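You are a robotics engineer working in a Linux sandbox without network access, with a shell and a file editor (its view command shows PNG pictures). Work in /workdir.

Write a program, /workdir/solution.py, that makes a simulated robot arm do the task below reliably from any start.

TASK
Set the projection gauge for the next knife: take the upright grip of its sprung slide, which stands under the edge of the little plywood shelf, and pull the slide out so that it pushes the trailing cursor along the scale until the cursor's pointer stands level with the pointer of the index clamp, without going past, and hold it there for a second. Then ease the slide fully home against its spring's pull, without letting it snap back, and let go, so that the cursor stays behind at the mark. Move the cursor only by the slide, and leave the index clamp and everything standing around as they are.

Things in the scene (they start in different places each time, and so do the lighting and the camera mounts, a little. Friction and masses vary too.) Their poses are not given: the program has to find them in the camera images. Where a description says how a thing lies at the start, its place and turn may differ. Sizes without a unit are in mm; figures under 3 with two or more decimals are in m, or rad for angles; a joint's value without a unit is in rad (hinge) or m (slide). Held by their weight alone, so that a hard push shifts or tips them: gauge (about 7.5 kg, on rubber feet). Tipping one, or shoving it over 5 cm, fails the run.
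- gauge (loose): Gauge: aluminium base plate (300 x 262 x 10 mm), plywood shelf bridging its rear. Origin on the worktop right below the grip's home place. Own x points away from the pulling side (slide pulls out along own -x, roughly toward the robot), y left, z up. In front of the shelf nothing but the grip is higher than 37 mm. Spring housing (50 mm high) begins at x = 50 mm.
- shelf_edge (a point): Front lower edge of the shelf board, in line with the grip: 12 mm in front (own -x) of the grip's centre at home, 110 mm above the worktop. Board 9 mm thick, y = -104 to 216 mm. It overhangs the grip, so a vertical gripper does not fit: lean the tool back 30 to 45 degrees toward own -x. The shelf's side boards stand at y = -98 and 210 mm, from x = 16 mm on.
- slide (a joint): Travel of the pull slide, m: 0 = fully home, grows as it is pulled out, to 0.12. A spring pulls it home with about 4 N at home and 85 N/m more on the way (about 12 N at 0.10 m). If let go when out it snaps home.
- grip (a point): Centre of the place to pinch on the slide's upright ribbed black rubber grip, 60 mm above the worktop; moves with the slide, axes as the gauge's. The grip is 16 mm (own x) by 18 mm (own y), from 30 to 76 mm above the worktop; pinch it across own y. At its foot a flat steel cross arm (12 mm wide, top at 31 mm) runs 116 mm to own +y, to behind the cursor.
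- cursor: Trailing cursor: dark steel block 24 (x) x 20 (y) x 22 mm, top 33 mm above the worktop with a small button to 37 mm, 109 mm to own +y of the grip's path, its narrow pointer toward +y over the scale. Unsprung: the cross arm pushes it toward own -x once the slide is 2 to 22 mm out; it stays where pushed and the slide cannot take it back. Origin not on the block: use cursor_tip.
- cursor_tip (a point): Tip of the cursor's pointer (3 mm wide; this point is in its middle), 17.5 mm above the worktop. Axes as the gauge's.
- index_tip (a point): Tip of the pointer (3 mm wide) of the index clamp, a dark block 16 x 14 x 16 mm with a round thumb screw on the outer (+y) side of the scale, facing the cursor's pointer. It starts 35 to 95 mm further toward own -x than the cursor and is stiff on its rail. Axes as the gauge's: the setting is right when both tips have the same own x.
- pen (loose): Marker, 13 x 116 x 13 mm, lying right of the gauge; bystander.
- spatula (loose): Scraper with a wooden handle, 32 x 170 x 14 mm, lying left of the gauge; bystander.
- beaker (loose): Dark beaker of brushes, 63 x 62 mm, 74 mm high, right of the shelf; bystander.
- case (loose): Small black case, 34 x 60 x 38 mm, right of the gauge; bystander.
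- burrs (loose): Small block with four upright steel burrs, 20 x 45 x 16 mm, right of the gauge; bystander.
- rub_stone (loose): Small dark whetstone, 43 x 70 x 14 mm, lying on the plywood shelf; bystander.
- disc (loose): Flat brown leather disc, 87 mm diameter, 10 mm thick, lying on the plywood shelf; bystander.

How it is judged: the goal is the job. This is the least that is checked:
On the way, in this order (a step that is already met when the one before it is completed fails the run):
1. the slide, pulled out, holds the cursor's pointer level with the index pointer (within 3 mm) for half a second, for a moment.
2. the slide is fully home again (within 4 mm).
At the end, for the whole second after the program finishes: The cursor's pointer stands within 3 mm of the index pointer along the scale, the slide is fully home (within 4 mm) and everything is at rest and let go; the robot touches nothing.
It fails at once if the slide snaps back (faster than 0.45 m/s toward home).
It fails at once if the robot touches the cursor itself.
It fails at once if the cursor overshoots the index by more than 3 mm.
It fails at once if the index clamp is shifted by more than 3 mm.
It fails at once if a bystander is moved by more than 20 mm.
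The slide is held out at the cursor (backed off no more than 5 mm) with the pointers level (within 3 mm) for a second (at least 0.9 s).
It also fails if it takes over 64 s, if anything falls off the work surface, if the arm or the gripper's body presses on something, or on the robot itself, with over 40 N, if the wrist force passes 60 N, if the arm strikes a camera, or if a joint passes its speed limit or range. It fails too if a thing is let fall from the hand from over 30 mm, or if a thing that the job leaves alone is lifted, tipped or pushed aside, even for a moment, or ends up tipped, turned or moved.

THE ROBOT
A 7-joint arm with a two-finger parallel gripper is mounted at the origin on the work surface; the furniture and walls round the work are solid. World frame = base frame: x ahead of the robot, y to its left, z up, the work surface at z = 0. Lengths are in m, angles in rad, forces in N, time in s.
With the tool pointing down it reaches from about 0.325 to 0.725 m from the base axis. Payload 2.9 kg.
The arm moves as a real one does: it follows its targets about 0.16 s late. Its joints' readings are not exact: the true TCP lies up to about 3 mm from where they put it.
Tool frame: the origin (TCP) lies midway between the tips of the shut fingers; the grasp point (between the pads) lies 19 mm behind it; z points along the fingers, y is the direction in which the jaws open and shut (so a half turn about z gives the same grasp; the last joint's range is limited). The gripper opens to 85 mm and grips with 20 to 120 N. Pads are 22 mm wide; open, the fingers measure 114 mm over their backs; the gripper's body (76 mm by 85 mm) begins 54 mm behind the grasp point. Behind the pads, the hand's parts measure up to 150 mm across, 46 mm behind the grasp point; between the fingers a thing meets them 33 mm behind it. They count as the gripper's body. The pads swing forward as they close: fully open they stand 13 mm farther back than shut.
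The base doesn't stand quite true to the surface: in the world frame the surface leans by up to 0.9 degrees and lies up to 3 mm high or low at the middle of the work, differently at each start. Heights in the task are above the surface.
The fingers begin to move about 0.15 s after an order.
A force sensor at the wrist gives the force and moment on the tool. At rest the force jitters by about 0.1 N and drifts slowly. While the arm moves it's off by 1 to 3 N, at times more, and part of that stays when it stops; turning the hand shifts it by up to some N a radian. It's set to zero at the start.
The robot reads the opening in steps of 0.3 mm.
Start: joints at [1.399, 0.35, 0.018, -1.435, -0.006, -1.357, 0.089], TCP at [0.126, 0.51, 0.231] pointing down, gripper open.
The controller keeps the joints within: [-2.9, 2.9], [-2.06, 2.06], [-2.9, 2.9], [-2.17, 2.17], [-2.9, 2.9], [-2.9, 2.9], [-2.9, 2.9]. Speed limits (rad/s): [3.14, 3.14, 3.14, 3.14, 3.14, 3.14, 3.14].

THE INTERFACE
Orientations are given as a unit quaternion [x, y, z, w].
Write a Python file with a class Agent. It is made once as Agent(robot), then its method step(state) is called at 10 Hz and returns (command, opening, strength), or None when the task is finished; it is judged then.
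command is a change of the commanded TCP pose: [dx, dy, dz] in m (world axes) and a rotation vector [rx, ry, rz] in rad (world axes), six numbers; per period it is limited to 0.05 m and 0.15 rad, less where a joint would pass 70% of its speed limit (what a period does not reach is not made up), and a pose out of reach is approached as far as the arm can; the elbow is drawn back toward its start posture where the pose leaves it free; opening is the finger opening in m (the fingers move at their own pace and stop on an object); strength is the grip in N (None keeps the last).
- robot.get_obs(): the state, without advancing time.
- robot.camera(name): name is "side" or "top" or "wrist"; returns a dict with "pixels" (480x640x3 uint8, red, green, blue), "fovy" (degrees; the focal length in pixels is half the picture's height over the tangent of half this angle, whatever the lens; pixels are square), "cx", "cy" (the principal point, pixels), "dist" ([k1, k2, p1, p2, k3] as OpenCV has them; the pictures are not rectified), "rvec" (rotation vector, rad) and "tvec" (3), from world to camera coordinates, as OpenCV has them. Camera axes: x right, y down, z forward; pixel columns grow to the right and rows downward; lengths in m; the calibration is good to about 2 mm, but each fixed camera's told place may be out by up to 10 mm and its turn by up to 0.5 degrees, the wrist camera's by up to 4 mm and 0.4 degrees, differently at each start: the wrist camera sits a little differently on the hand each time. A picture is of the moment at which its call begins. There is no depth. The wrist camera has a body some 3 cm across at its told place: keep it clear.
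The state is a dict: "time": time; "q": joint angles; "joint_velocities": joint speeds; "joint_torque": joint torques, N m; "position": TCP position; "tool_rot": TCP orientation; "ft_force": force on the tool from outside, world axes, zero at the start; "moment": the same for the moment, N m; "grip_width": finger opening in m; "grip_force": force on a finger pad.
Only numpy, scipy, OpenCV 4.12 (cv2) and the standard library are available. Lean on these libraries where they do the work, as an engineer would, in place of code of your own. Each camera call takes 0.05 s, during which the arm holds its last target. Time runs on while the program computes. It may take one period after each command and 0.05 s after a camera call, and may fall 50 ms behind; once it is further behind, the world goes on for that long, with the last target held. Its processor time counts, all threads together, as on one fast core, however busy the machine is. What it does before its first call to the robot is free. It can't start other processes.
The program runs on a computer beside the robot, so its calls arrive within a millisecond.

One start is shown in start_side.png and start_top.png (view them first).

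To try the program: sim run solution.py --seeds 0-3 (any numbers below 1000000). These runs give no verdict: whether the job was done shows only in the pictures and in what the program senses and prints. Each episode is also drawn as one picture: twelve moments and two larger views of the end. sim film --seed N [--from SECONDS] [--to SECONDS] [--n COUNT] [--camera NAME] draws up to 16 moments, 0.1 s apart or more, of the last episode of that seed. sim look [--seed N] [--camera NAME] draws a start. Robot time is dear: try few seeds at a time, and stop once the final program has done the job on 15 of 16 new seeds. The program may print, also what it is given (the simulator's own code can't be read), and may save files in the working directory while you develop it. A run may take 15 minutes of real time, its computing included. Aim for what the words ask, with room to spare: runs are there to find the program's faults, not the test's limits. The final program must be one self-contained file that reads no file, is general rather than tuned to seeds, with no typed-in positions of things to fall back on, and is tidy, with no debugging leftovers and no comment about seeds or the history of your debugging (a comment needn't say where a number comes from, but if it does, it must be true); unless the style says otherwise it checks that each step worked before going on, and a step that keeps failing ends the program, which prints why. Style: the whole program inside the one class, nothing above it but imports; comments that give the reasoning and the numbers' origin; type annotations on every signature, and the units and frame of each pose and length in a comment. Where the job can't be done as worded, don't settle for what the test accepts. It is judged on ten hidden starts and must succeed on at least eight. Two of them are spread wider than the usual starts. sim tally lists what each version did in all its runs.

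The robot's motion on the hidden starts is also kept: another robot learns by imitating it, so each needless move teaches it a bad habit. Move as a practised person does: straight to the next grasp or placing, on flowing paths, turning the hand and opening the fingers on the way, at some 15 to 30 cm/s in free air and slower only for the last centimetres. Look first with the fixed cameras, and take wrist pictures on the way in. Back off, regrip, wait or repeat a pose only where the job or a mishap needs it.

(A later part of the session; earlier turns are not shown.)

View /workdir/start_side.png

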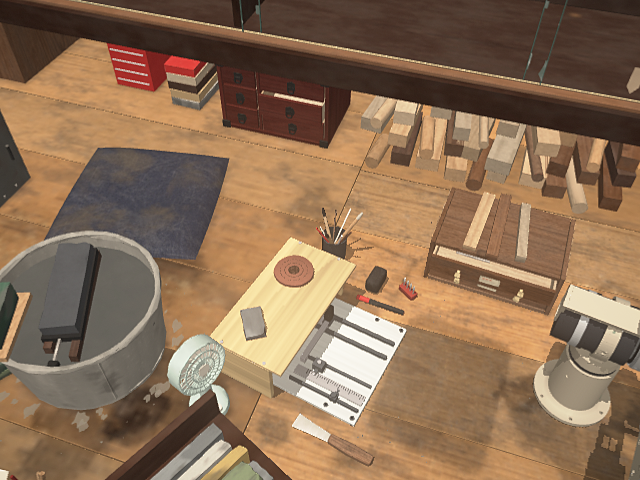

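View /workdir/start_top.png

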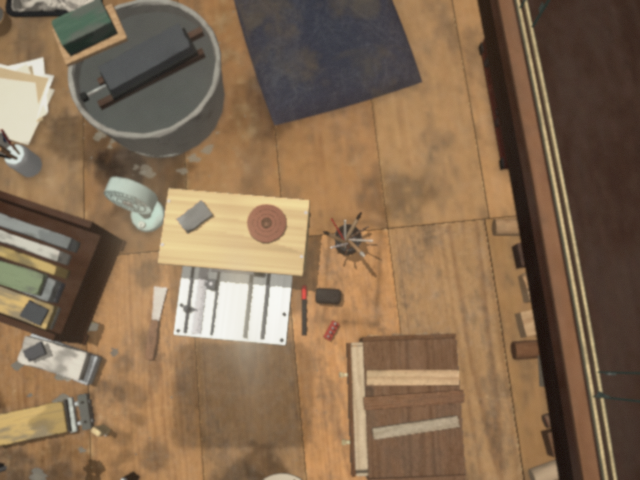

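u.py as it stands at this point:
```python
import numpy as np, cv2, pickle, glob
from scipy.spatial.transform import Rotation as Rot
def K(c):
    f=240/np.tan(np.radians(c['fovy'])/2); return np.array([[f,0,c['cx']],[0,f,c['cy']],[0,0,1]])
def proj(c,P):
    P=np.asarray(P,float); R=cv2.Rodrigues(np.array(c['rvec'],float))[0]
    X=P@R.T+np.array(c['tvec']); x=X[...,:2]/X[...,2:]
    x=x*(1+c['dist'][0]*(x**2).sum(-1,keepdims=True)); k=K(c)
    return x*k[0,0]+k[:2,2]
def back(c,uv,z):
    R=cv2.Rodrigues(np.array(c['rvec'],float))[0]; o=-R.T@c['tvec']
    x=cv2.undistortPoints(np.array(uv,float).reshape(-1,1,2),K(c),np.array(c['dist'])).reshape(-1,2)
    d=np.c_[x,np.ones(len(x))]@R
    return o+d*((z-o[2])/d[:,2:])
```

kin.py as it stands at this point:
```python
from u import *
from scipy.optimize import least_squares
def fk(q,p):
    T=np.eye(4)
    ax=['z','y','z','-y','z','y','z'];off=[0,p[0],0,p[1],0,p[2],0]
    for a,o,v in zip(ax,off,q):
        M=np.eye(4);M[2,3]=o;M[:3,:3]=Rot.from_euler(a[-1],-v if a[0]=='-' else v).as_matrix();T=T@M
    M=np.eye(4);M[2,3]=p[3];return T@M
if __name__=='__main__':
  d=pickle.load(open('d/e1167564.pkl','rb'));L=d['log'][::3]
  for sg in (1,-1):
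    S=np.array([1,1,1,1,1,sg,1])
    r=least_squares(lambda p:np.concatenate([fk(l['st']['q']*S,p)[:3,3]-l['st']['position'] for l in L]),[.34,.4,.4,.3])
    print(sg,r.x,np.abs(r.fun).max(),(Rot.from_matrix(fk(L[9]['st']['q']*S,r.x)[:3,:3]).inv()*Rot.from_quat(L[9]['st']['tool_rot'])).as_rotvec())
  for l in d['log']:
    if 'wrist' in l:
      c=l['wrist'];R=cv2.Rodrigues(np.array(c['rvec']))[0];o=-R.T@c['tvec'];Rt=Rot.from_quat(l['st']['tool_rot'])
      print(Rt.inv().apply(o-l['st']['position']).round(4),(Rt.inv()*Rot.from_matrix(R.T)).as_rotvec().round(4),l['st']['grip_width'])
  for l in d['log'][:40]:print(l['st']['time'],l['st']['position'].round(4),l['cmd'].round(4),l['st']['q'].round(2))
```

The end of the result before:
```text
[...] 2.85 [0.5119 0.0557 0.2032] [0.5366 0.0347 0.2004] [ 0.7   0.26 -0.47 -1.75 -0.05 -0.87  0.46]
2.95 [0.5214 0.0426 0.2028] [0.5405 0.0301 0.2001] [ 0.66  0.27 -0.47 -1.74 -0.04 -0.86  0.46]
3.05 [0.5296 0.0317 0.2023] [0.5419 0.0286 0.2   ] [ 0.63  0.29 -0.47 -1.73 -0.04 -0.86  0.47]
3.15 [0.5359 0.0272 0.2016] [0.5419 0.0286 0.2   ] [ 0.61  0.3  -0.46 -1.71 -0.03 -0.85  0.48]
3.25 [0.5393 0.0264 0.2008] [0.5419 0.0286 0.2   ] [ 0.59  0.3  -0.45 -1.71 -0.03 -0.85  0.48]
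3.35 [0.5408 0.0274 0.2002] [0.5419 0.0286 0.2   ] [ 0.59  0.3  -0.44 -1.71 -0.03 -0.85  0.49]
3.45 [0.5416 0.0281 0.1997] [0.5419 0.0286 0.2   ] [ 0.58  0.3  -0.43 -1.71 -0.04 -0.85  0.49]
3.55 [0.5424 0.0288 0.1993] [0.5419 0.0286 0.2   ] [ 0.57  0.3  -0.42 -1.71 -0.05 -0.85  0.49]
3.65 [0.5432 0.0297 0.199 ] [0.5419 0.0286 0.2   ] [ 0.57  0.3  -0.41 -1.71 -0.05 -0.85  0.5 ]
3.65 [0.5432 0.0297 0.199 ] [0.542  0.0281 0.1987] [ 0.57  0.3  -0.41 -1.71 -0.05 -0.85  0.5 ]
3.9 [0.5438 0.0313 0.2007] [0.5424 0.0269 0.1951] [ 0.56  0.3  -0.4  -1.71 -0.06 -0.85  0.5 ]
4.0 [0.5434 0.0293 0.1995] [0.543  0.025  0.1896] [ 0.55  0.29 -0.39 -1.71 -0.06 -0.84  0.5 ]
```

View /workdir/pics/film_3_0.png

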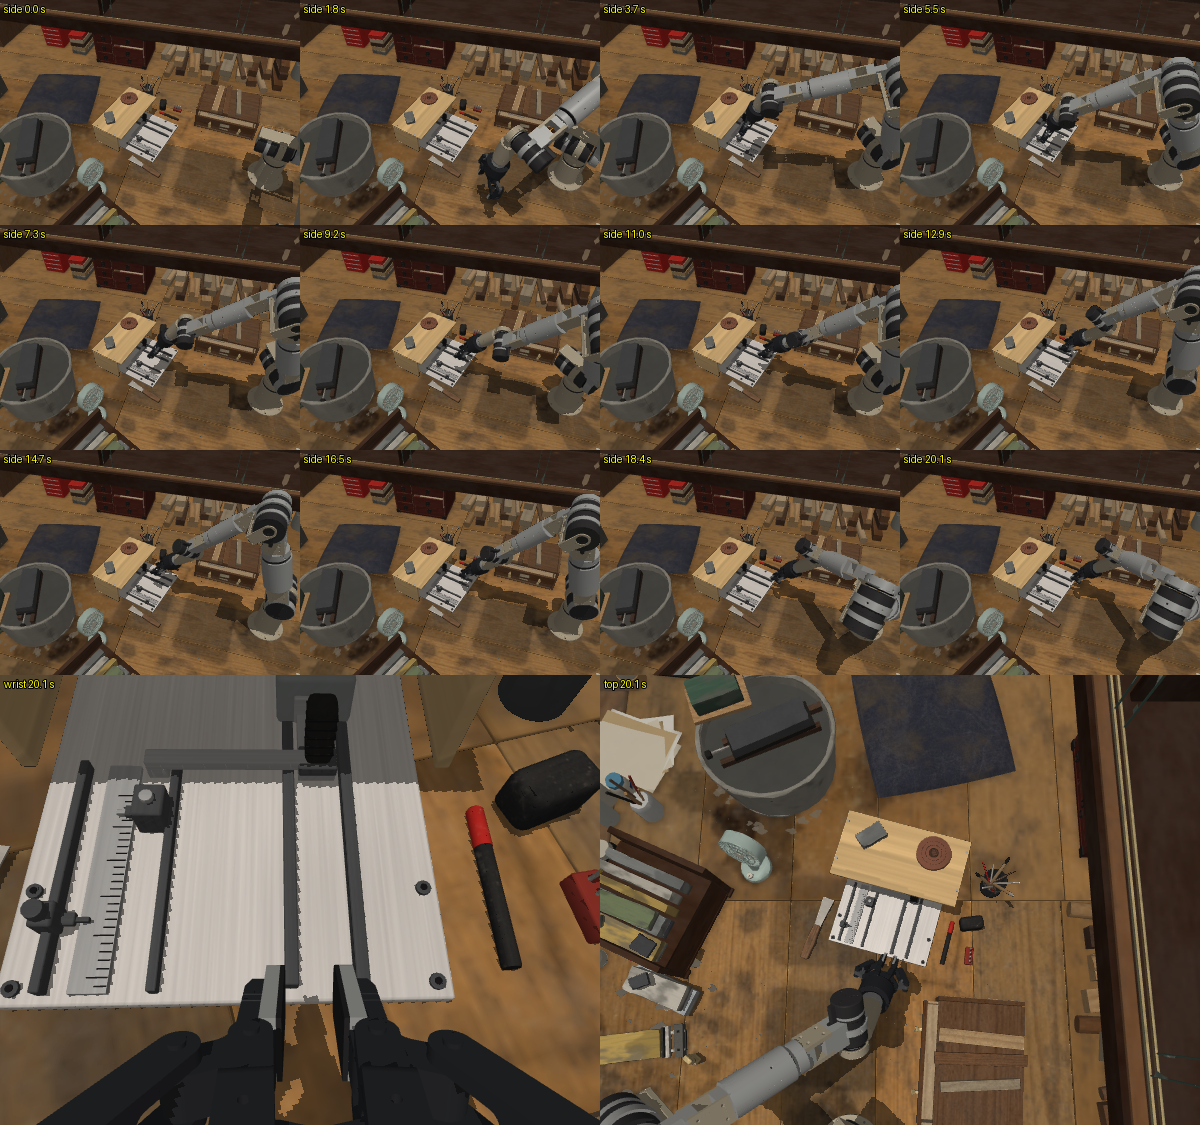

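```bash
cd /workdir; cat > kin.py <<'E'
from u import *
from scipy.optimize import least_squares
def fk(q,p):
    T=np.eye(4)
    ax=['z','y','z','-y','z','-y','z'];off=[(0,0),(p[4],p[0]),(0,0),(p[5],p[1]),(p[6],0),(0,p[2]),(p[7],0)]
    for a,o,v in zip(ax,off,q):
        M=np.eye(4);M[0,3],M[2,3]=o;M[:3,:3]=Rot.from_euler(a[-1],-v if a[0]=='-' else v).as_matrix();T=T@M
    M=np.diag([-1.,-1,1,1]);M[2,3]=p[3];return T@M
d=pickle.load(open('d/e1167564.pkl','rb'));L=d['log'][::3]
r=least_squares(lambda p:np.concatenate([fk(l['st']['q'],p)[:3,3]-l['st']['position'] for l in L]),[.34,.4,.4,.3,0,0,0,0])
P=r.x
print(r.x.round(4),np.abs(r.fun).max())
for lean in (28,30,33,36,40,45):
  s=''
  for x in (.62,.56,.52,.48,.45,.42,.40):
    a=np.radians(lean);t=np.array([x+.019*np.sin(a),.06-.019*np.cos(a)])
    f=lambda v:np.r_[fk([0,v[0],0,v[1],0,v[2],0],P)[[0,2],3]-t,v[0]-v[1]-v[2]-np.pi+a]
    v=least_squares(f,[.3,-2,-.4]).x;s+=f' {x}:{v[1]:.2f},{v[2]:.2f} '
  print(lean,s)
E
python3 kin.py
```

```text
[ 0.3513  0.5205  0.5649  0.4102 -0.0137 -0.1792  0.1011 -0.0033] 0.0459665294978821
28  0.62:-1.81,-0.26  0.56:-1.92,-0.23  0.52:-2.00,-0.22  0.48:-2.07,-0.21  0.45:-2.13,-0.21  0.42:-2.18,-0.21  0.4:-2.22,-0.22 
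30  0.62:-1.83,-0.21  0.56:-1.95,-0.18  0.52:-2.02,-0.16  0.48:-2.10,-0.15  0.45:-2.15,-0.15  0.42:-2.21,-0.16  0.4:-2.24,-0.16 
33  0.62:-1.87,-0.12  0.56:-1.98,-0.09  0.52:-2.06,-0.07  0.48:-2.13,-0.06  0.45:-2.19,-0.06  0.42:-2.24,-0.06  0.4:-2.28,-0.07 
36  0.62:-1.90,-0.03  0.56:-2.02,0.01  0.52:-2.09,0.03  0.48:-2.16,0.04  0.45:-2.22,0.05  0.42:-2.27,0.04  0.4:-2.31,0.03 
40  0.62:-1.95,0.10  0.56:-2.06,0.14  0.52:-2.13,0.17  0.48:-2.21,0.19  0.45:-2.26,0.19  0.42:-2.31,0.20  0.4:-2.35,0.20 
45  0.62:-1.99,0.27  0.56:-2.10,0.32  0.52:-2.18,0.36  0.48:-2.25,0.39  0.45:-2.30,0.41  0.42:-2.36,0.43  0.4:-2.39,0.44
```

```bash
cd /workdir; cat > kin.py <<'E'
from u import *
from scipy.optimize import least_squares
def Rs(q):
    R=np.eye(3);o=[R]
    for a,v in zip(['z','y','z','-y','z','-y','z'],q):
        R=R@Rot.from_euler(a[-1],-v if a[0]=='-' else v).as_matrix();o.append(R)
    return o
d=pickle.load(open('d/e1167564.pkl','rb'));L=d['log']
print(max((Rot.from_matrix(Rs(l['st']['q'])[-1]@np.diag([-1,-1,1])).inv()*Rot.from_quat(l['st']['tool_rot'])).magnitude() for l in L))
A=np.vstack([np.hstack(Rs(l['st']['q'])) for l in L]);b=np.concatenate([l['st']['position'] for l in L])
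P=np.linalg.lstsq(A,b,rcond=1e-6)[0];print(P.reshape(-1,3).round(4),np.abs(A@P-b).max())
fk=lambda q:(np.hstack(Rs(q))@P,Rs(q)[-1]@np.diag([-1,-1,1]))
for lean in (28,30,33,36,40,45):
  s=''
  for x in (.62,.56,.52,.48,.45,.42,.40):
    a=np.radians(lean);t=np.array([x+.019*np.sin(a),-.08,.06-.019*np.cos(a)]);R=Rot.from_euler('y',-a)*Rot.from_euler('x',np.pi)
    def f(v):
        p,r=fk(v);return np.r_[p-t,(Rot.from_matrix(r)*R.inv()).as_rotvec(),.001*v[2],.0002*v[4]]
    v=least_squares(f,[0,.3,0,-2,0,-.4,0]).x;s+=f' {x}:{v[3]:.2f},{v[5]:.2f} '
  print(lean,s)
E
python3 kin.py
```

```text
2.5139685994438098e-05
[[ 0.      0.      0.1139]
 [ 0.      0.0328  0.1139]
 [-0.      0.0328  0.2119]
 [-0.     -0.0285  0.2119]
 [ 0.     -0.0285  0.1927]
 [-0.     -0.0263  0.1927]
 [ 0.     -0.0263  0.1564]
 [-0.     -0.      0.1564]] 6.661338147750939e-16
28  0.62:-1.81,-0.31  0.56:-1.98,-0.24  0.52:-2.09,-0.21  0.48:-2.19,-0.18  0.45:-2.26,-0.16  0.42:-2.32,-0.16  0.4:-2.37,-0.16 
30  0.62:-1.84,-0.26  0.56:-2.01,-0.19  0.52:-2.11,-0.16  0.48:-2.20,-0.14  0.45:-2.27,-0.13  0.42:-2.33,-0.13  0.4:-2.37,-0.14 
33  0.62:-1.88,-0.18  0.56:-2.04,-0.12  0.52:-2.13,-0.10  0.48:-2.21,-0.11  0.45:-2.45,0.14  0.42:-2.52,0.16  0.4:-2.57,0.18 
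36  0.62:-1.91,-0.11  0.56:-2.19,0.09  0.52:-2.29,0.14  0.48:-2.38,0.18  0.45:-2.46,0.20  0.42:-2.53,0.23  0.4:-2.58,0.25 
40  0.62:-2.05,0.12  0.56:-2.21,0.19  0.52:-2.31,0.24  0.48:-2.42,0.29  0.45:-2.49,0.32  0.42:-2.57,0.35  0.4:-2.62,0.37 
45  0.62:-2.09,0.26  0.56:-2.25,0.34  0.52:-2.36,0.40  0.48:-2.46,0.45  0.45:-2.54,0.49  0.42:-2.62,0.53  0.4:-2.67,0.56
```

```bash
cd /workdir; python3 -c "
from u import *
d=pickle.load(open('d/e1167564.pkl','rb'));L=[l for l in d['log'] if 'wrist' in l]
g=lambda i:(255*(L[i]['wrist']['pixels'][...,::-1]/255)**.6).astype('u1')
z=lambda a,f:cv2.resize(a,None,fx=f,fy=f,interpolation=cv2.INTER_CUBIC)
cv2.imwrite('d/a.png',z(g(2)[40:460,190:],4))
cv2.imwrite('d/b.png',z(g(8)[:400],3))
"
```

View /workdir/d/a.png

View /workdir/d/b.png

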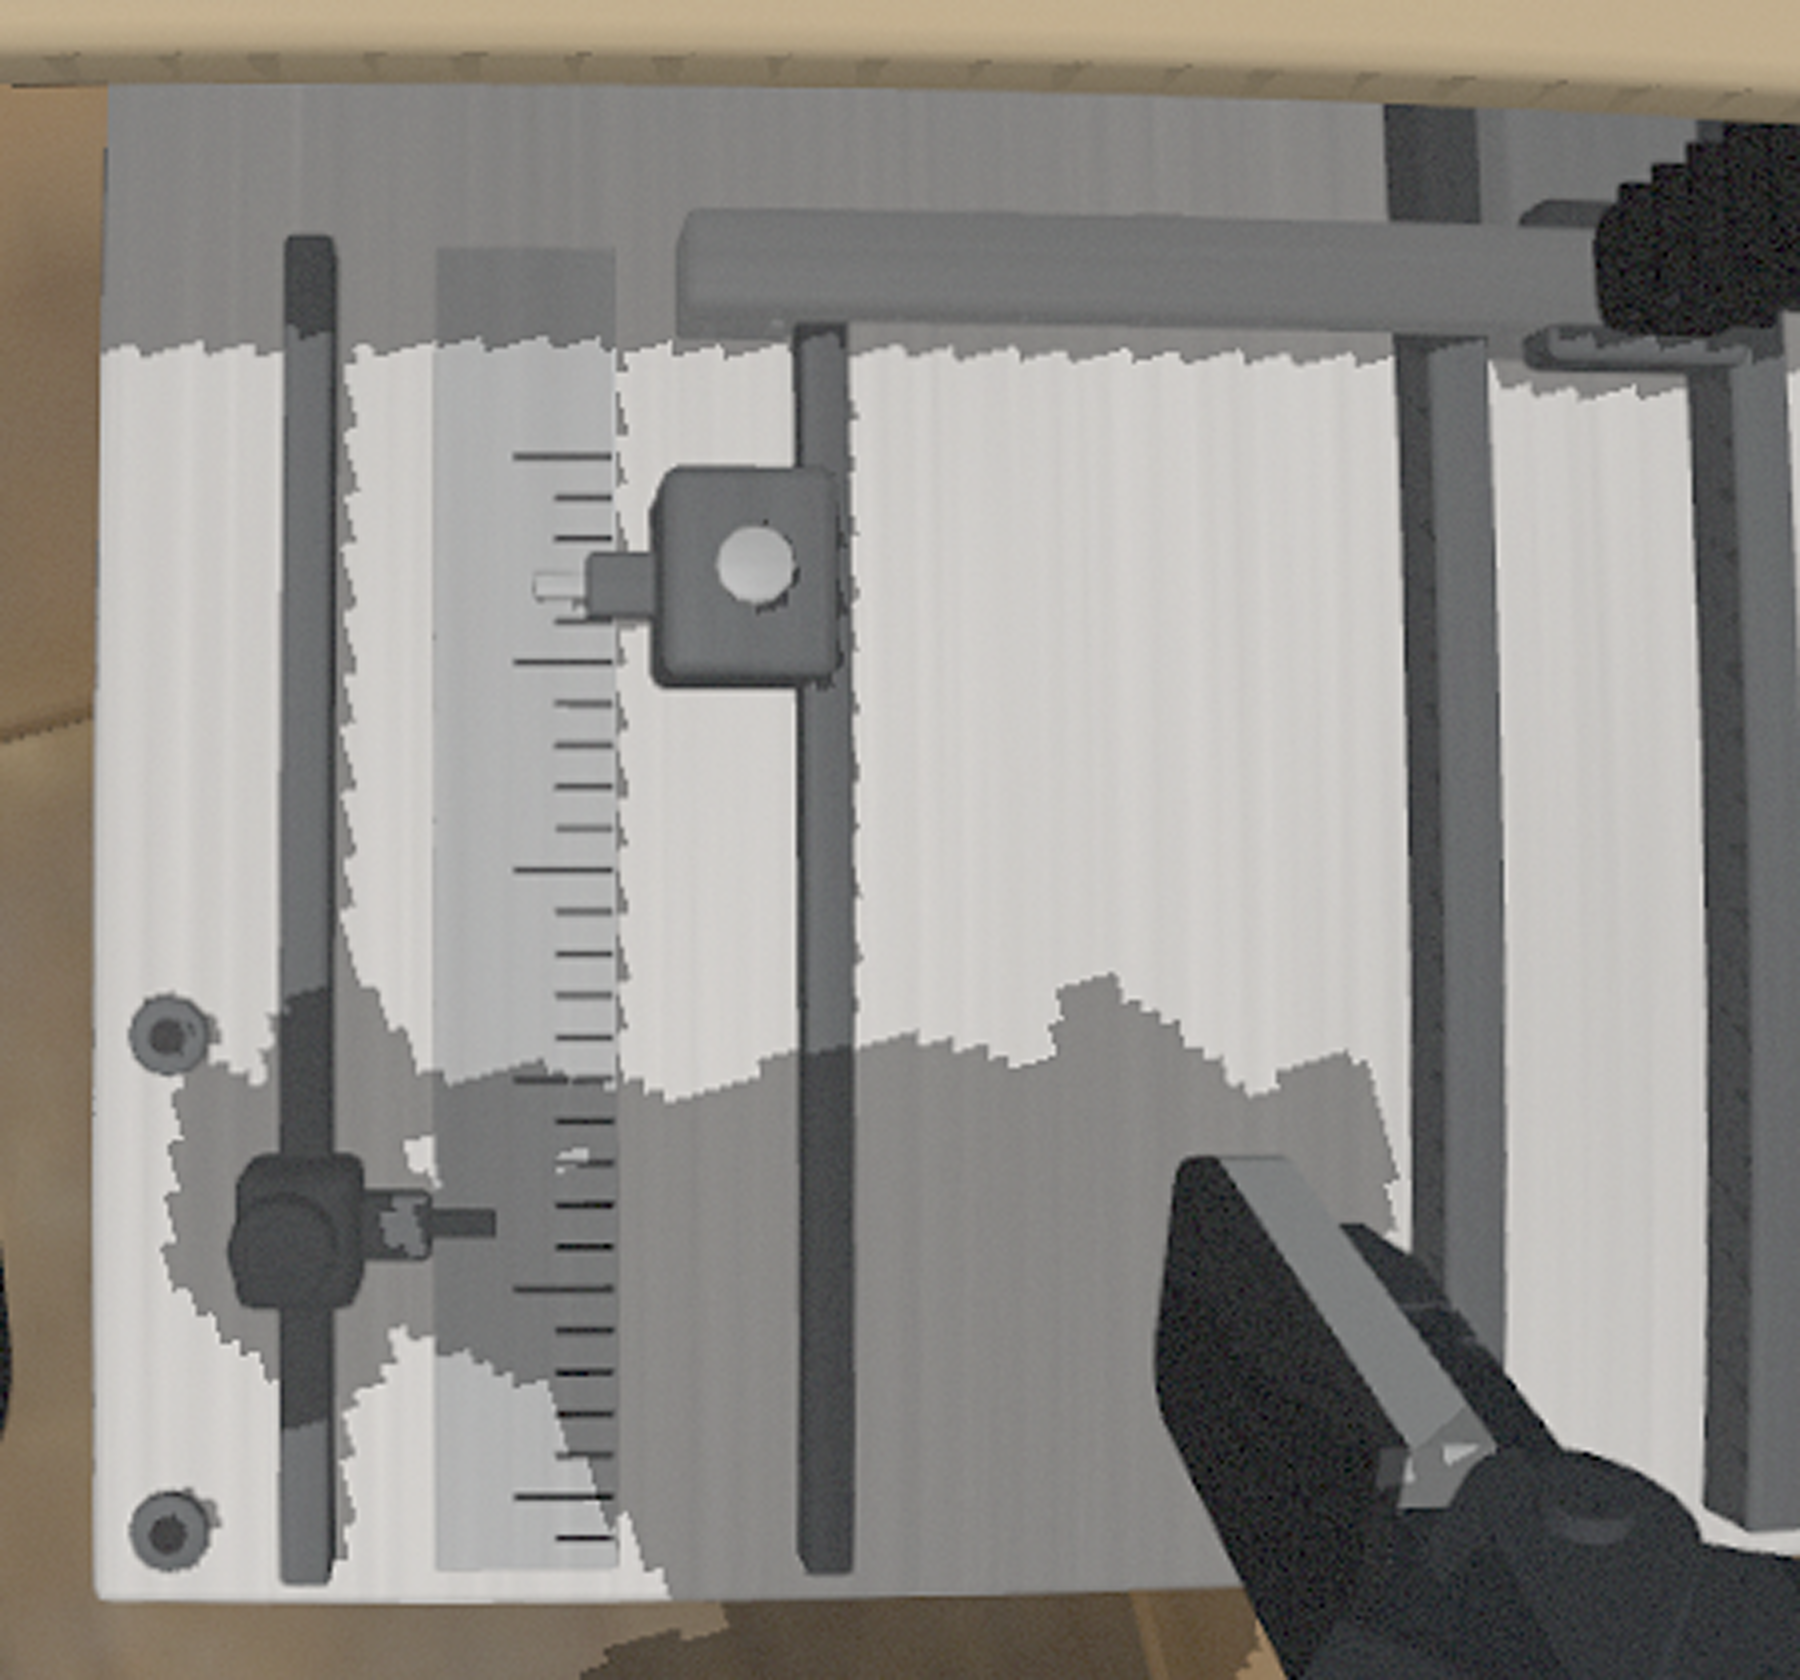

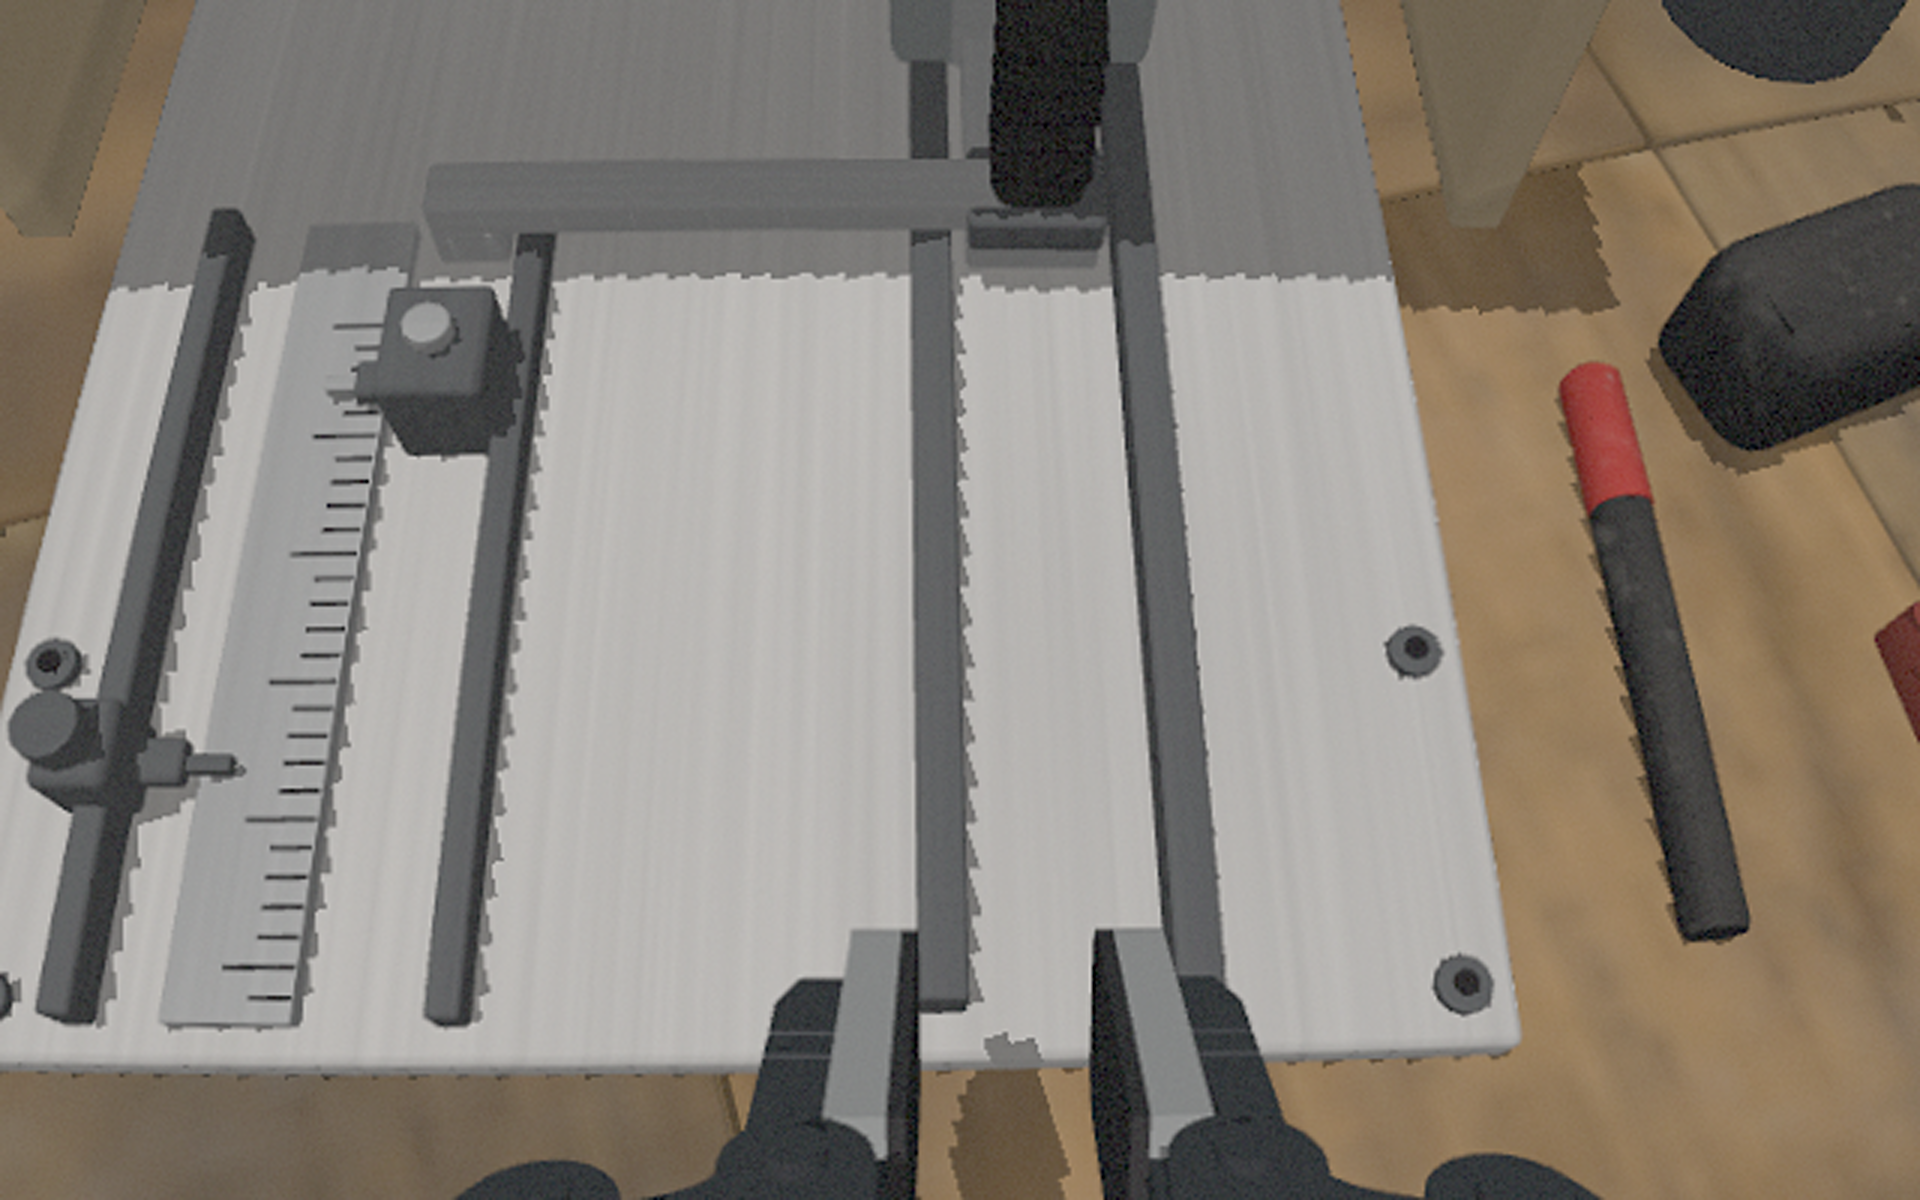

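```bash
cd /workdir; cat > tri.py <<'E'
from u import *
from scipy.optimize import least_squares
d=pickle.load(open('d/e1167564.pkl','rb'));L=[l for l in d['log'] if 'wrist' in l]
A,B=L[2]['wrist'],L[8]['wrist'];Rg=Rot.from_euler('z',d['a']);o=d['o']
fa=lambda p:(np.array(p)+.5)/4-.5+[190,40];fb=lambda p:(np.array(p)+.5)/3-.5
pts=dict(scr=((167,1037),(50,662)),but=((756,564),(426,322)),itip=((496,1222),(236,763)),t0=((514,456),(334,326)),t5=((514,662),(314,436)),t10=((514,870),(291,553)),t15=((514,1080),(270,682)),t20=((514,1289),(246,820)),t25=((514,1497),(223,967)),
arm=((688,209),(430,165)),cRL=((665,466),(391,289)),cRR=((838,466),(493,288)),ir=((287,236),(213,209)),ir2=((332,236),(240,209)),scl=((437,249),(309,226)),scr_=((615,249),(417,225)),sfl=((437,1570),(162,1022)),knob=((281,1247),(43,725)),ctip=((533,583),(327,381)),irf=((281,1583),(37,1010)),crf=((853,1573),(466,1018)))
for k,(a,b) in pts.items():
    r=least_squares(lambda p:np.r_[proj(A,o+Rg.apply(p))-fa(a),proj(B,o+Rg.apply(p))-fb(b)],[0,0,0.]);print(k,(r.x*1e3).round(1),r.fun.round(1))
g=lambda c,p,z:(Rg.inv().apply(back(c,p,z)-o)*1e3).round(1)
print(g(B,fb([(1415,650),(1465,983),(1520,1045),(1392,278),(110,290),(50,662)]),.011))
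print(g(B,fb([(918,1000),(966,1000),(911,62),(946,62),(1104,63),(1138,63),(1222,970)]),.02))
print(g(A,fa([(168,1533),(97,1599),(105,350),(1200,1588)]),.011))
E
python3 tri.py
```

```text
scr [-97.2 174.5  21.7] [ 1.3 -1.1 -1.5  1. ]
but [-44.4 107.4  44.2] [ 2.  -1.7 -2.4  2.1]
itip [-117.9  135.5   25.1] [ 1.9 -1.7 -2.1  1.5]
t0 [-28.8 133.6  23.7] [ 1.6 -1.4 -2.   1.7]
t5 [-53.  133.6  23. ] [ 1.7 -1.5 -2.   1.6]
t10 [-77.4 133.6  23. ] [ 1.7 -1.4 -1.9  1.5]
t15 [-101.9  133.6   22. ] [ 1.7 -1.5 -2.   1.4]
t20 [-126.5  133.6   21.7] [ 1.6 -1.4 -1.7  1.2]
t25 [-151.1  133.6   21.4] [ 1.7 -1.5 -1.8  1.2]
arm [ -3.9 114.1  39.2] [ 1.8 -1.6 -2.3  2.1]
cRL [-32.9 116.9  39.2] [ 1.8 -1.5 -2.1  1.9]
cRR [-33.   98.   39.3] [ 1.4 -1.2 -1.6  1.5]
ir [ -4.3 159.9  30.1] [ 1.4 -1.2 -1.8  1.5]
ir2 [ -4.2 154.7  29.5] [ 1.5 -1.3 -1.9  1.6]
scl [ -4.1 142.8  23.8] [ 1.4 -1.2 -1.8  1.5]
scr_ [ -3.5 121.6  22.4] [ 1.6 -1.4 -1.9  1.8]
sfl [-159.9  142.6   20.9] [ 1.9 -1.7 -2.   1.3]
knob [-117.8  158.8   43.1] [ 0.7 -0.6 -0.8  0.5]
ctip [-44.2 131.2  27.3] [ 2.  -1.7 -2.4  2. ]
irf [-159.5  160.4   26.9] [ 1.7 -1.5 -1.9  1.2]
crf [-159.7   93.3   22.5] [ 2.7 -2.4 -2.7  2.1]
[[ -91.9  -68.1   11. ]
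 [-153.   -68.5   11. ]
 [-163.6  -76.4   11. ]
 [  -7.5  -75.7   11. ]
 [  -6.7  188.8   11. ]
 [ -91.6  180.9   11. ]]
[[-155.9   22.    20. ]
 [-156.    14.5   20. ]
 [  42.7   22.7   20. ]
 [  42.7   15.3   20. ]
 [  42.6  -18.3   20. ]
 [  42.7  -25.6   20. ]
 [-151.9  -26.2   20. ]]
[[-159.9  177.1   11. ]
 [-168.4  186.    11. ]
 [ -13.4  185.6   11. ]
 [-167.9   49.2   11. ]]
```

```bash
cd /workdir; cat > cal.py <<'E'
from u import *
import sys
from scipy.optimize import least_squares
from scipy.ndimage import map_coordinates as mc
M=dict(px0=-162,py1=187,sy=20.5,sw=4,sz=19,sx0=-153,cy=97,cw=3,cz=15,cx0=-155,iy=161,iw=3,iz=19,ix0=-155,ix1=2,t0=-23,tz=12,ty=136,qx0=-153,qx1=-92,qyl=179,qyr=-67,qz=12,qr=4.7,ax1=2,ax0=-10,az0=25,cur=-39,idx=-114,br=4,shx=-12,scx=2,sd=5,ctx=0,cbx=0,cby=109,gx=0,gy=9,gc=0)
def model(m,c):
    S=[] # point, direction dark->bright, kind, label
    def seg(a,b,n,N,kind,lab):
        for t in np.linspace(0,1,N):S.append((*(np.array(a)*(1-t)+np.array(b)*t),*n,kind));lab_.append(lab)
    lab_=[]
    def rail(y,w,z,x0,x1,lab):
        for s in(1,-1):
            zz=10 if s*(c[1]-y-s*w)>0 else z
            seg((x0+4,y+s*w,zz),(x1,y+s*w,zz),(0,s,0),16,0,lab)
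        zz=10 if c[0]<x0 else z
        seg((x0,y-w/3,zz),(x0,y+w/3,zz),(-1,0,0),2,0,lab+'f')
    rail(m['sy'],m['sw'],m['sz'],m['sx0'],-20,'s');rail(-m['sy'],m['sw'],m['sz'],m['sx0'],-20,'s')
    rail(m['cy'],m['cw'],m['cz'],m['cx0'],-20,'c');rail(m['iy'],m['iw'],m['iz'],m['ix0'],-5,'i')
    seg((m['ix1'],m['iy']-1,m['iz']),(m['ix1'],m['iy']+1,m['iz']),(1,0,0),2,0,'ir')
    seg((-155,m['py1'],9.5),(10,m['py1'],9.5),(0,-1,0),14,2,'pl');seg((-155,m['py1']-262,9.5),(10,m['py1']-262,9.5),(0,1,0),14,2,'pr')
    seg((m['px0'],-70,9.5),(m['px0'],180,9.5),(1,0,0),20,2,'pf')
    seg((m['shx'],-90,110.5),(m['shx'],200,110.5),(-1,0,0),24,3,'sh')
    for k in range(27):seg((m['t0']-5*k,m['ty']-8,12),(m['t0']-5*k,m['ty']-9,12),(1,0,0),1,1,'t')
    for k in range(0,27,5):seg((m['t0']-5*k,m['ty']-1.5,12),(m['t0']-5*k,m['ty']-3,12),(1,0,0),2,1,'t')
    for k in range(0,27,5):seg((m['t0']-5*k,m['ty'],12),(m['t0']-5*k,m['ty'],12),(0,1,0),1,0,'te')
    for x in(m['qx0'],m['qx1']):
      for y in(m['qyl'],m['qyr']):
        for a in np.arange(8)*np.pi/4:
            n=np.array([np.cos(a),np.sin(a),0]);p=np.array([x,y,m['qz']])+n*m['qr'];seg(p,p,n,1,0,'q')
    for a in np.arange(12)*np.pi/6:
        n=np.array([np.cos(a),np.sin(a),0]);p=np.array([m['cur'],m['cby'],36.5])+n*m['br'];seg(p,p,-n,1,0,'b')
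    x=m['cur']+m['cbx']+12;seg((x,104,32.5),(x,115,32.5),(1,0,0),5,0,'cb')
    seg((m['idx'],141,17.5),(m['idx'],144,17.5),(1,0,0),4,4,'idx')
    seg((m['ax1'],30,30.5),(m['ax1'],110,30.5),(1,0,0),14,0,'a')
    for s in(1,-1):seg((-5,m['gc']+s*m['gy'],45),(-5,m['gc']+s*m['gy'],68),(0,s,0),8,5,'g')
    S=np.array(S);return S[:,:3]/1e3,S[:,3:6],S[:,6].astype(int),np.array(lab_)
def cam(v,pose):
    return dict(v,rvec=pose[:3],tvec=pose[3:])
def centre(pose):return -Rot.from_rotvec(pose[:3]).inv().apply(pose[3:])*1e3
def measure(v,pose,m,r):
    P,N,kind,lab=model(m,centre(pose));c=cam(v,pose);uv=proj(c,P)
    T=np.cross(N,[0,0,1.]);T[kind==5]=[0,0,1];t=proj(c,P+T*1e-4)-uv;n=t[:,::-1]*[1,-1];n/=np.linalg.norm(n,axis=1)[:,None];n*=np.sign(((proj(c,P+N*1e-4)-uv)*n).sum(1))[:,None]
    im=v['pixels'].astype('f4');g=im.mean(2);s=np.arange(-r-3,r+3.01,.25)
    q=uv[:,None]+s[None,:,None]*n[:,None];f=lambda a:mc(a,[q[...,1],q[...,0]],order=1,mode='nearest')
    G=f(g);Sat=f(im[...,2]-.6*im[...,0]);Sa2=f(im[...,2]/(im[...,0]+5))*100
    sh=lambda a,k:np.roll(a,-k,1)
    dd=lambda a:sh(a,3)-sh(a,-3)
    E=np.where(kind[:,None]==2,dd(Sat),np.where(kind[:,None]==3,dd(Sa2),dd(G)))
    E=np.where(kind[:,None]==1,np.minimum(sh(G,7),sh(G,-7))-G,E)
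    E=np.where(kind[:,None]==4,np.minimum(np.minimum(sh(G,12),sh(G,-12))*0+dd(sh(G,10))-dd(sh(G,-10)),999),E)
    E[:,np.abs(s)>r]=0;j=E.argmax(1);ok=(E.max(1)>6)&(np.abs(s[j])<r)&(uv>8).all(1)&(uv<[632,472]).all(1)
    W=np.clip(E-.6*E.max(1,keepdims=True),0,None)*(np.abs(s[None]-s[j][:,None])<1.6);off=(W*s).sum(1)/(W.sum(1)+1e-9)
    ok&=~((kind==0)&(G[np.arange(len(j)),np.minimum(j+8,len(s)-1)]<45))
    if centre(pose)[1]**2>400:ok&=kind!=5
    return uv+off[:,None]*n,n,ok,lab
def res(v,pose,m,ms):
    P=model(m,ms[4])[0];return (((proj(cam(v,pose),P)-ms[0])*ms[1]).sum(1))[ms[2]]
if __name__=='__main__':
  d=pickle.load(open('d/e1167564.pkl','rb'));V=[l['wrist'] for l in d['log'] if 'wrist' in l][1:]
  Rg=Rot.from_euler('z',d['a']);poses=[]
  for i,v in enumerate(V):
    R=Rot.from_rotvec(v['rvec']);o=d['o']+Rg.apply([-.005,-.001,.006]);p=np.r_[(R*Rg).as_rotvec(),R.apply(o)+v['tvec']]
    for r,fs in((10,4),(7,2),(5,1),(3,1)):
        ms=list(measure(v,p,M,r))+[centre(p)]
        if r>4:ms[2]&=~np.isin(ms[3],['t','te','b','idx'])
        P=model(M,ms[4])[0]
        p=least_squares(lambda p:(((proj(cam(v,p),P)-ms[0])*ms[1]).sum(1))[ms[2]],p,loss='cauchy',f_scale=fs,x_scale=.01).x
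    poses.append(p)
  keys=[k for k in M if k not in('tz','az0','ax0','shx','scx','sd','ctx','gx','cby')]
  for it,r in enumerate((5,4,3,2.5,2)):
    MS=[list(measure(v,p,M,r))+[centre(p)] for v,p in zip(V,poses)]
    if it<1:
        for ms in MS: ms[2]&=ms[3]!='t'
    def F(x):
        m=dict(M,**dict(zip(keys,x)));ps=x[len(keys):].reshape(-1,6)/1e3
        return np.concatenate([res(v,p,m,ms) for v,p,ms in zip(V,ps,MS)]+[.05*(x[:len(keys)]-[M[k] for k in keys])])
    o=least_squares(F,np.r_[[M[k] for k in keys],np.ravel(poses)*1e3],loss='cauchy',f_scale=.6,max_nfev=8)
    M.update(zip(keys,o.x));poses=o.x[len(keys):].reshape(-1,6)/1e3;print(np.median(np.abs(o.fun)),{k:round(float(M[k]),1) for k in keys})
  out=[]
  for v,p in zip(V,poses):
    R=Rot.from_rotvec(v['rvec']);print('origin',(R.inv().apply(p[3:]-v['tvec'])*1e3).round(1),(R.inv()*Rot.from_rotvec(p[:3])).as_rotvec(degrees=True).round(2))
    im=cv2.resize((255*(v['pixels'][...,::-1]/255)**.6).astype('u1'),None,fx=2,fy=2);ms=measure(v,p,M,2)
    for u,k in zip(proj(cam(v,p),model(M,centre(p))[0]),ms[2]):
        if np.abs(u).max()<1e3:cv2.circle(im,tuple(np.round(u*2+.5).astype(int)),1,(0,255,0) if k else (0,0,255),-1)
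    out.append(im)
  cv2.imwrite('d/a.png',np.vstack([np.hstack([out[1],out[3]]),np.hstack([out[6],out[7]])]))
E
time python3 cal.py
```

View /workdir/d/a.png

```text
0.5328212067814442 {'px0': -163.1, 'py1': 187.0, 'sy': 20.2, 'sw': 4.0, 'sz': 19.5, 'sx0': -154.2, 'cy': 101.2, 'cw': 6.6, 'cz': 14.6, 'cx0': -155.6, 'iy': 160.1, 'iw': 3.5, 'iz': 19.1, 'ix0': -155.8, 'ix1': 2.5, 't0': -23.0, 'ty': 136.5, 'qx0': -152.1, 'qx1': -92.1, 'qyl': 177.5, 'qyr': -65.7, 'qz': 11.7, 'qr': 5.0, 'ax1': 2.4, 'cur': -38.7, 'idx': -113.8, 'br': 4.1, 'cbx': -0.5, 'gy': 11.7, 'gc': 2.0}
0.5085468925454623 {'px0': -162.6, 'py1': 187.0, 'sy': 20.2, 'sw': 4.0, 'sz': 19.4, 'sx0': -155.1, 'cy': 100.9, 'cw': 5.9, 'cz': 13.7, 'cx0': -156.1, 'iy': 159.8, 'iw': 3.6, 'iz': 19.3, 'ix0': -156.5, 'ix1': 2.5, 't0': -22.5, 'ty': 136.3, 'qx0': -152.1, 'qx1': -92.2, 'qyl': 177.4, 'qyr': -65.7, 'qz': 11.3, 'qr': 5.2, 'ax1': 2.5, 'cur': -38.7, 'idx': -113.7, 'br': 4.2, 'cbx': -0.7, 'gy': 9.1, 'gc': -0.6}
0.2641211761304074 {'px0': -160.5, 'py1': 187.3, 'sy': 20.1, 'sw': 4.0, 'sz': 19.0, 'sx0': -153.7, 'cy': 100.7, 'cw': 5.7, 'cz': 13.8, 'cx0': -234.3, 'iy': 159.8, 'iw': 3.9, 'iz': 18.2, 'ix0': -154.8, 'ix1': 5.4, 't0': -20.6, 'ty': 136.5, 'qx0': -150.8, 'qx1': -90.8, 'qyl': 177.7, 'qyr': -65.7, 'qz': 10.2, 'qr': 5.1, 'ax1': 4.8, 'cur': -37.4, 'idx': -107.1, 'br': 4.2, 'cbx': -0.6, 'gy': 293.1, 'gc': 283.7}
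0.222229610966538 {'px0': -160.4, 'py1': 187.4, 'sy': 20.1, 'sw': 4.0, 'sz': 19.2, 'sx0': -153.4, 'cy': 100.9, 'cw': 6.2, 'cz': 11.9, 'cx0': -235.0, 'iy': 159.8, 'iw': 4.0, 'iz': 18.1, 'ix0': -154.8, 'ix1': 5.7, 't0': -20.4, 'ty': 136.5, 'qx0': -150.7, 'qx1': -90.6, 'qyl': 177.7, 'qyr': -65.4, 'qz': 10.8, 'qr': 5.1, 'ax1': 5.0, 'cur': -37.3, 'idx': -107.0, 'br': 4.2, 'cbx': -0.6, 'gy': 293.1, 'gc': 283.7}
0.21452973497957173 {'px0': -160.4, 'py1': 187.4, 'sy': 20.1, 'sw': 4.0, 'sz': 19.1, 'sx0': -153.4, 'cy': 101.1, 'cw': 6.3, 'cz': 12.4, 'cx0': -235.0, 'iy': 159.7, 'iw': 4.0, 'iz': 18.1, 'ix0': -154.8, 'ix1': 5.6, 't0': -20.4, 'ty': 136.5, 'qx0': -150.6, 'qx1': -90.6, 'qyl': 177.7, 'qyr': -65.3, 'qz': 11.0, 'qr': 5.1, 'ax1': 5.0, 'cur': -37.3, 'idx': -107.0, 'br': 4.2, 'cbx': -0.6, 'gy': 293.1, 'gc': 283.7}
origin [ 6.056e+02 -1.555e+02 -4.000e-01] [  1.34   0.11 -15.87]
origin [ 6.056e+02 -1.575e+02 -4.000e-01] [  1.21   0.22 -15.96]
origin [ 6.062e+02 -1.579e+02 -1.000e-01] [  1.19   0.33 -15.97]
origin [ 607.5 -158.8    1. ] [  0.91   0.13 -15.94]
origin [ 6.072e+02 -1.587e+02  6.000e-01] [  1.1    0.18 -15.94]
origin [ 606.5 -158.4   -0. ] [  1.35   0.27 -15.97]
origin [ 6.066e+02 -1.588e+02  2.000e-01] [  1.19   0.24 -15.94]
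origin [ 609.6 -158.3    3.8] [  0.96  -0.17 -15.69]

real	0m28.935s
user	0m35.359s
sys	0m0.154s
```

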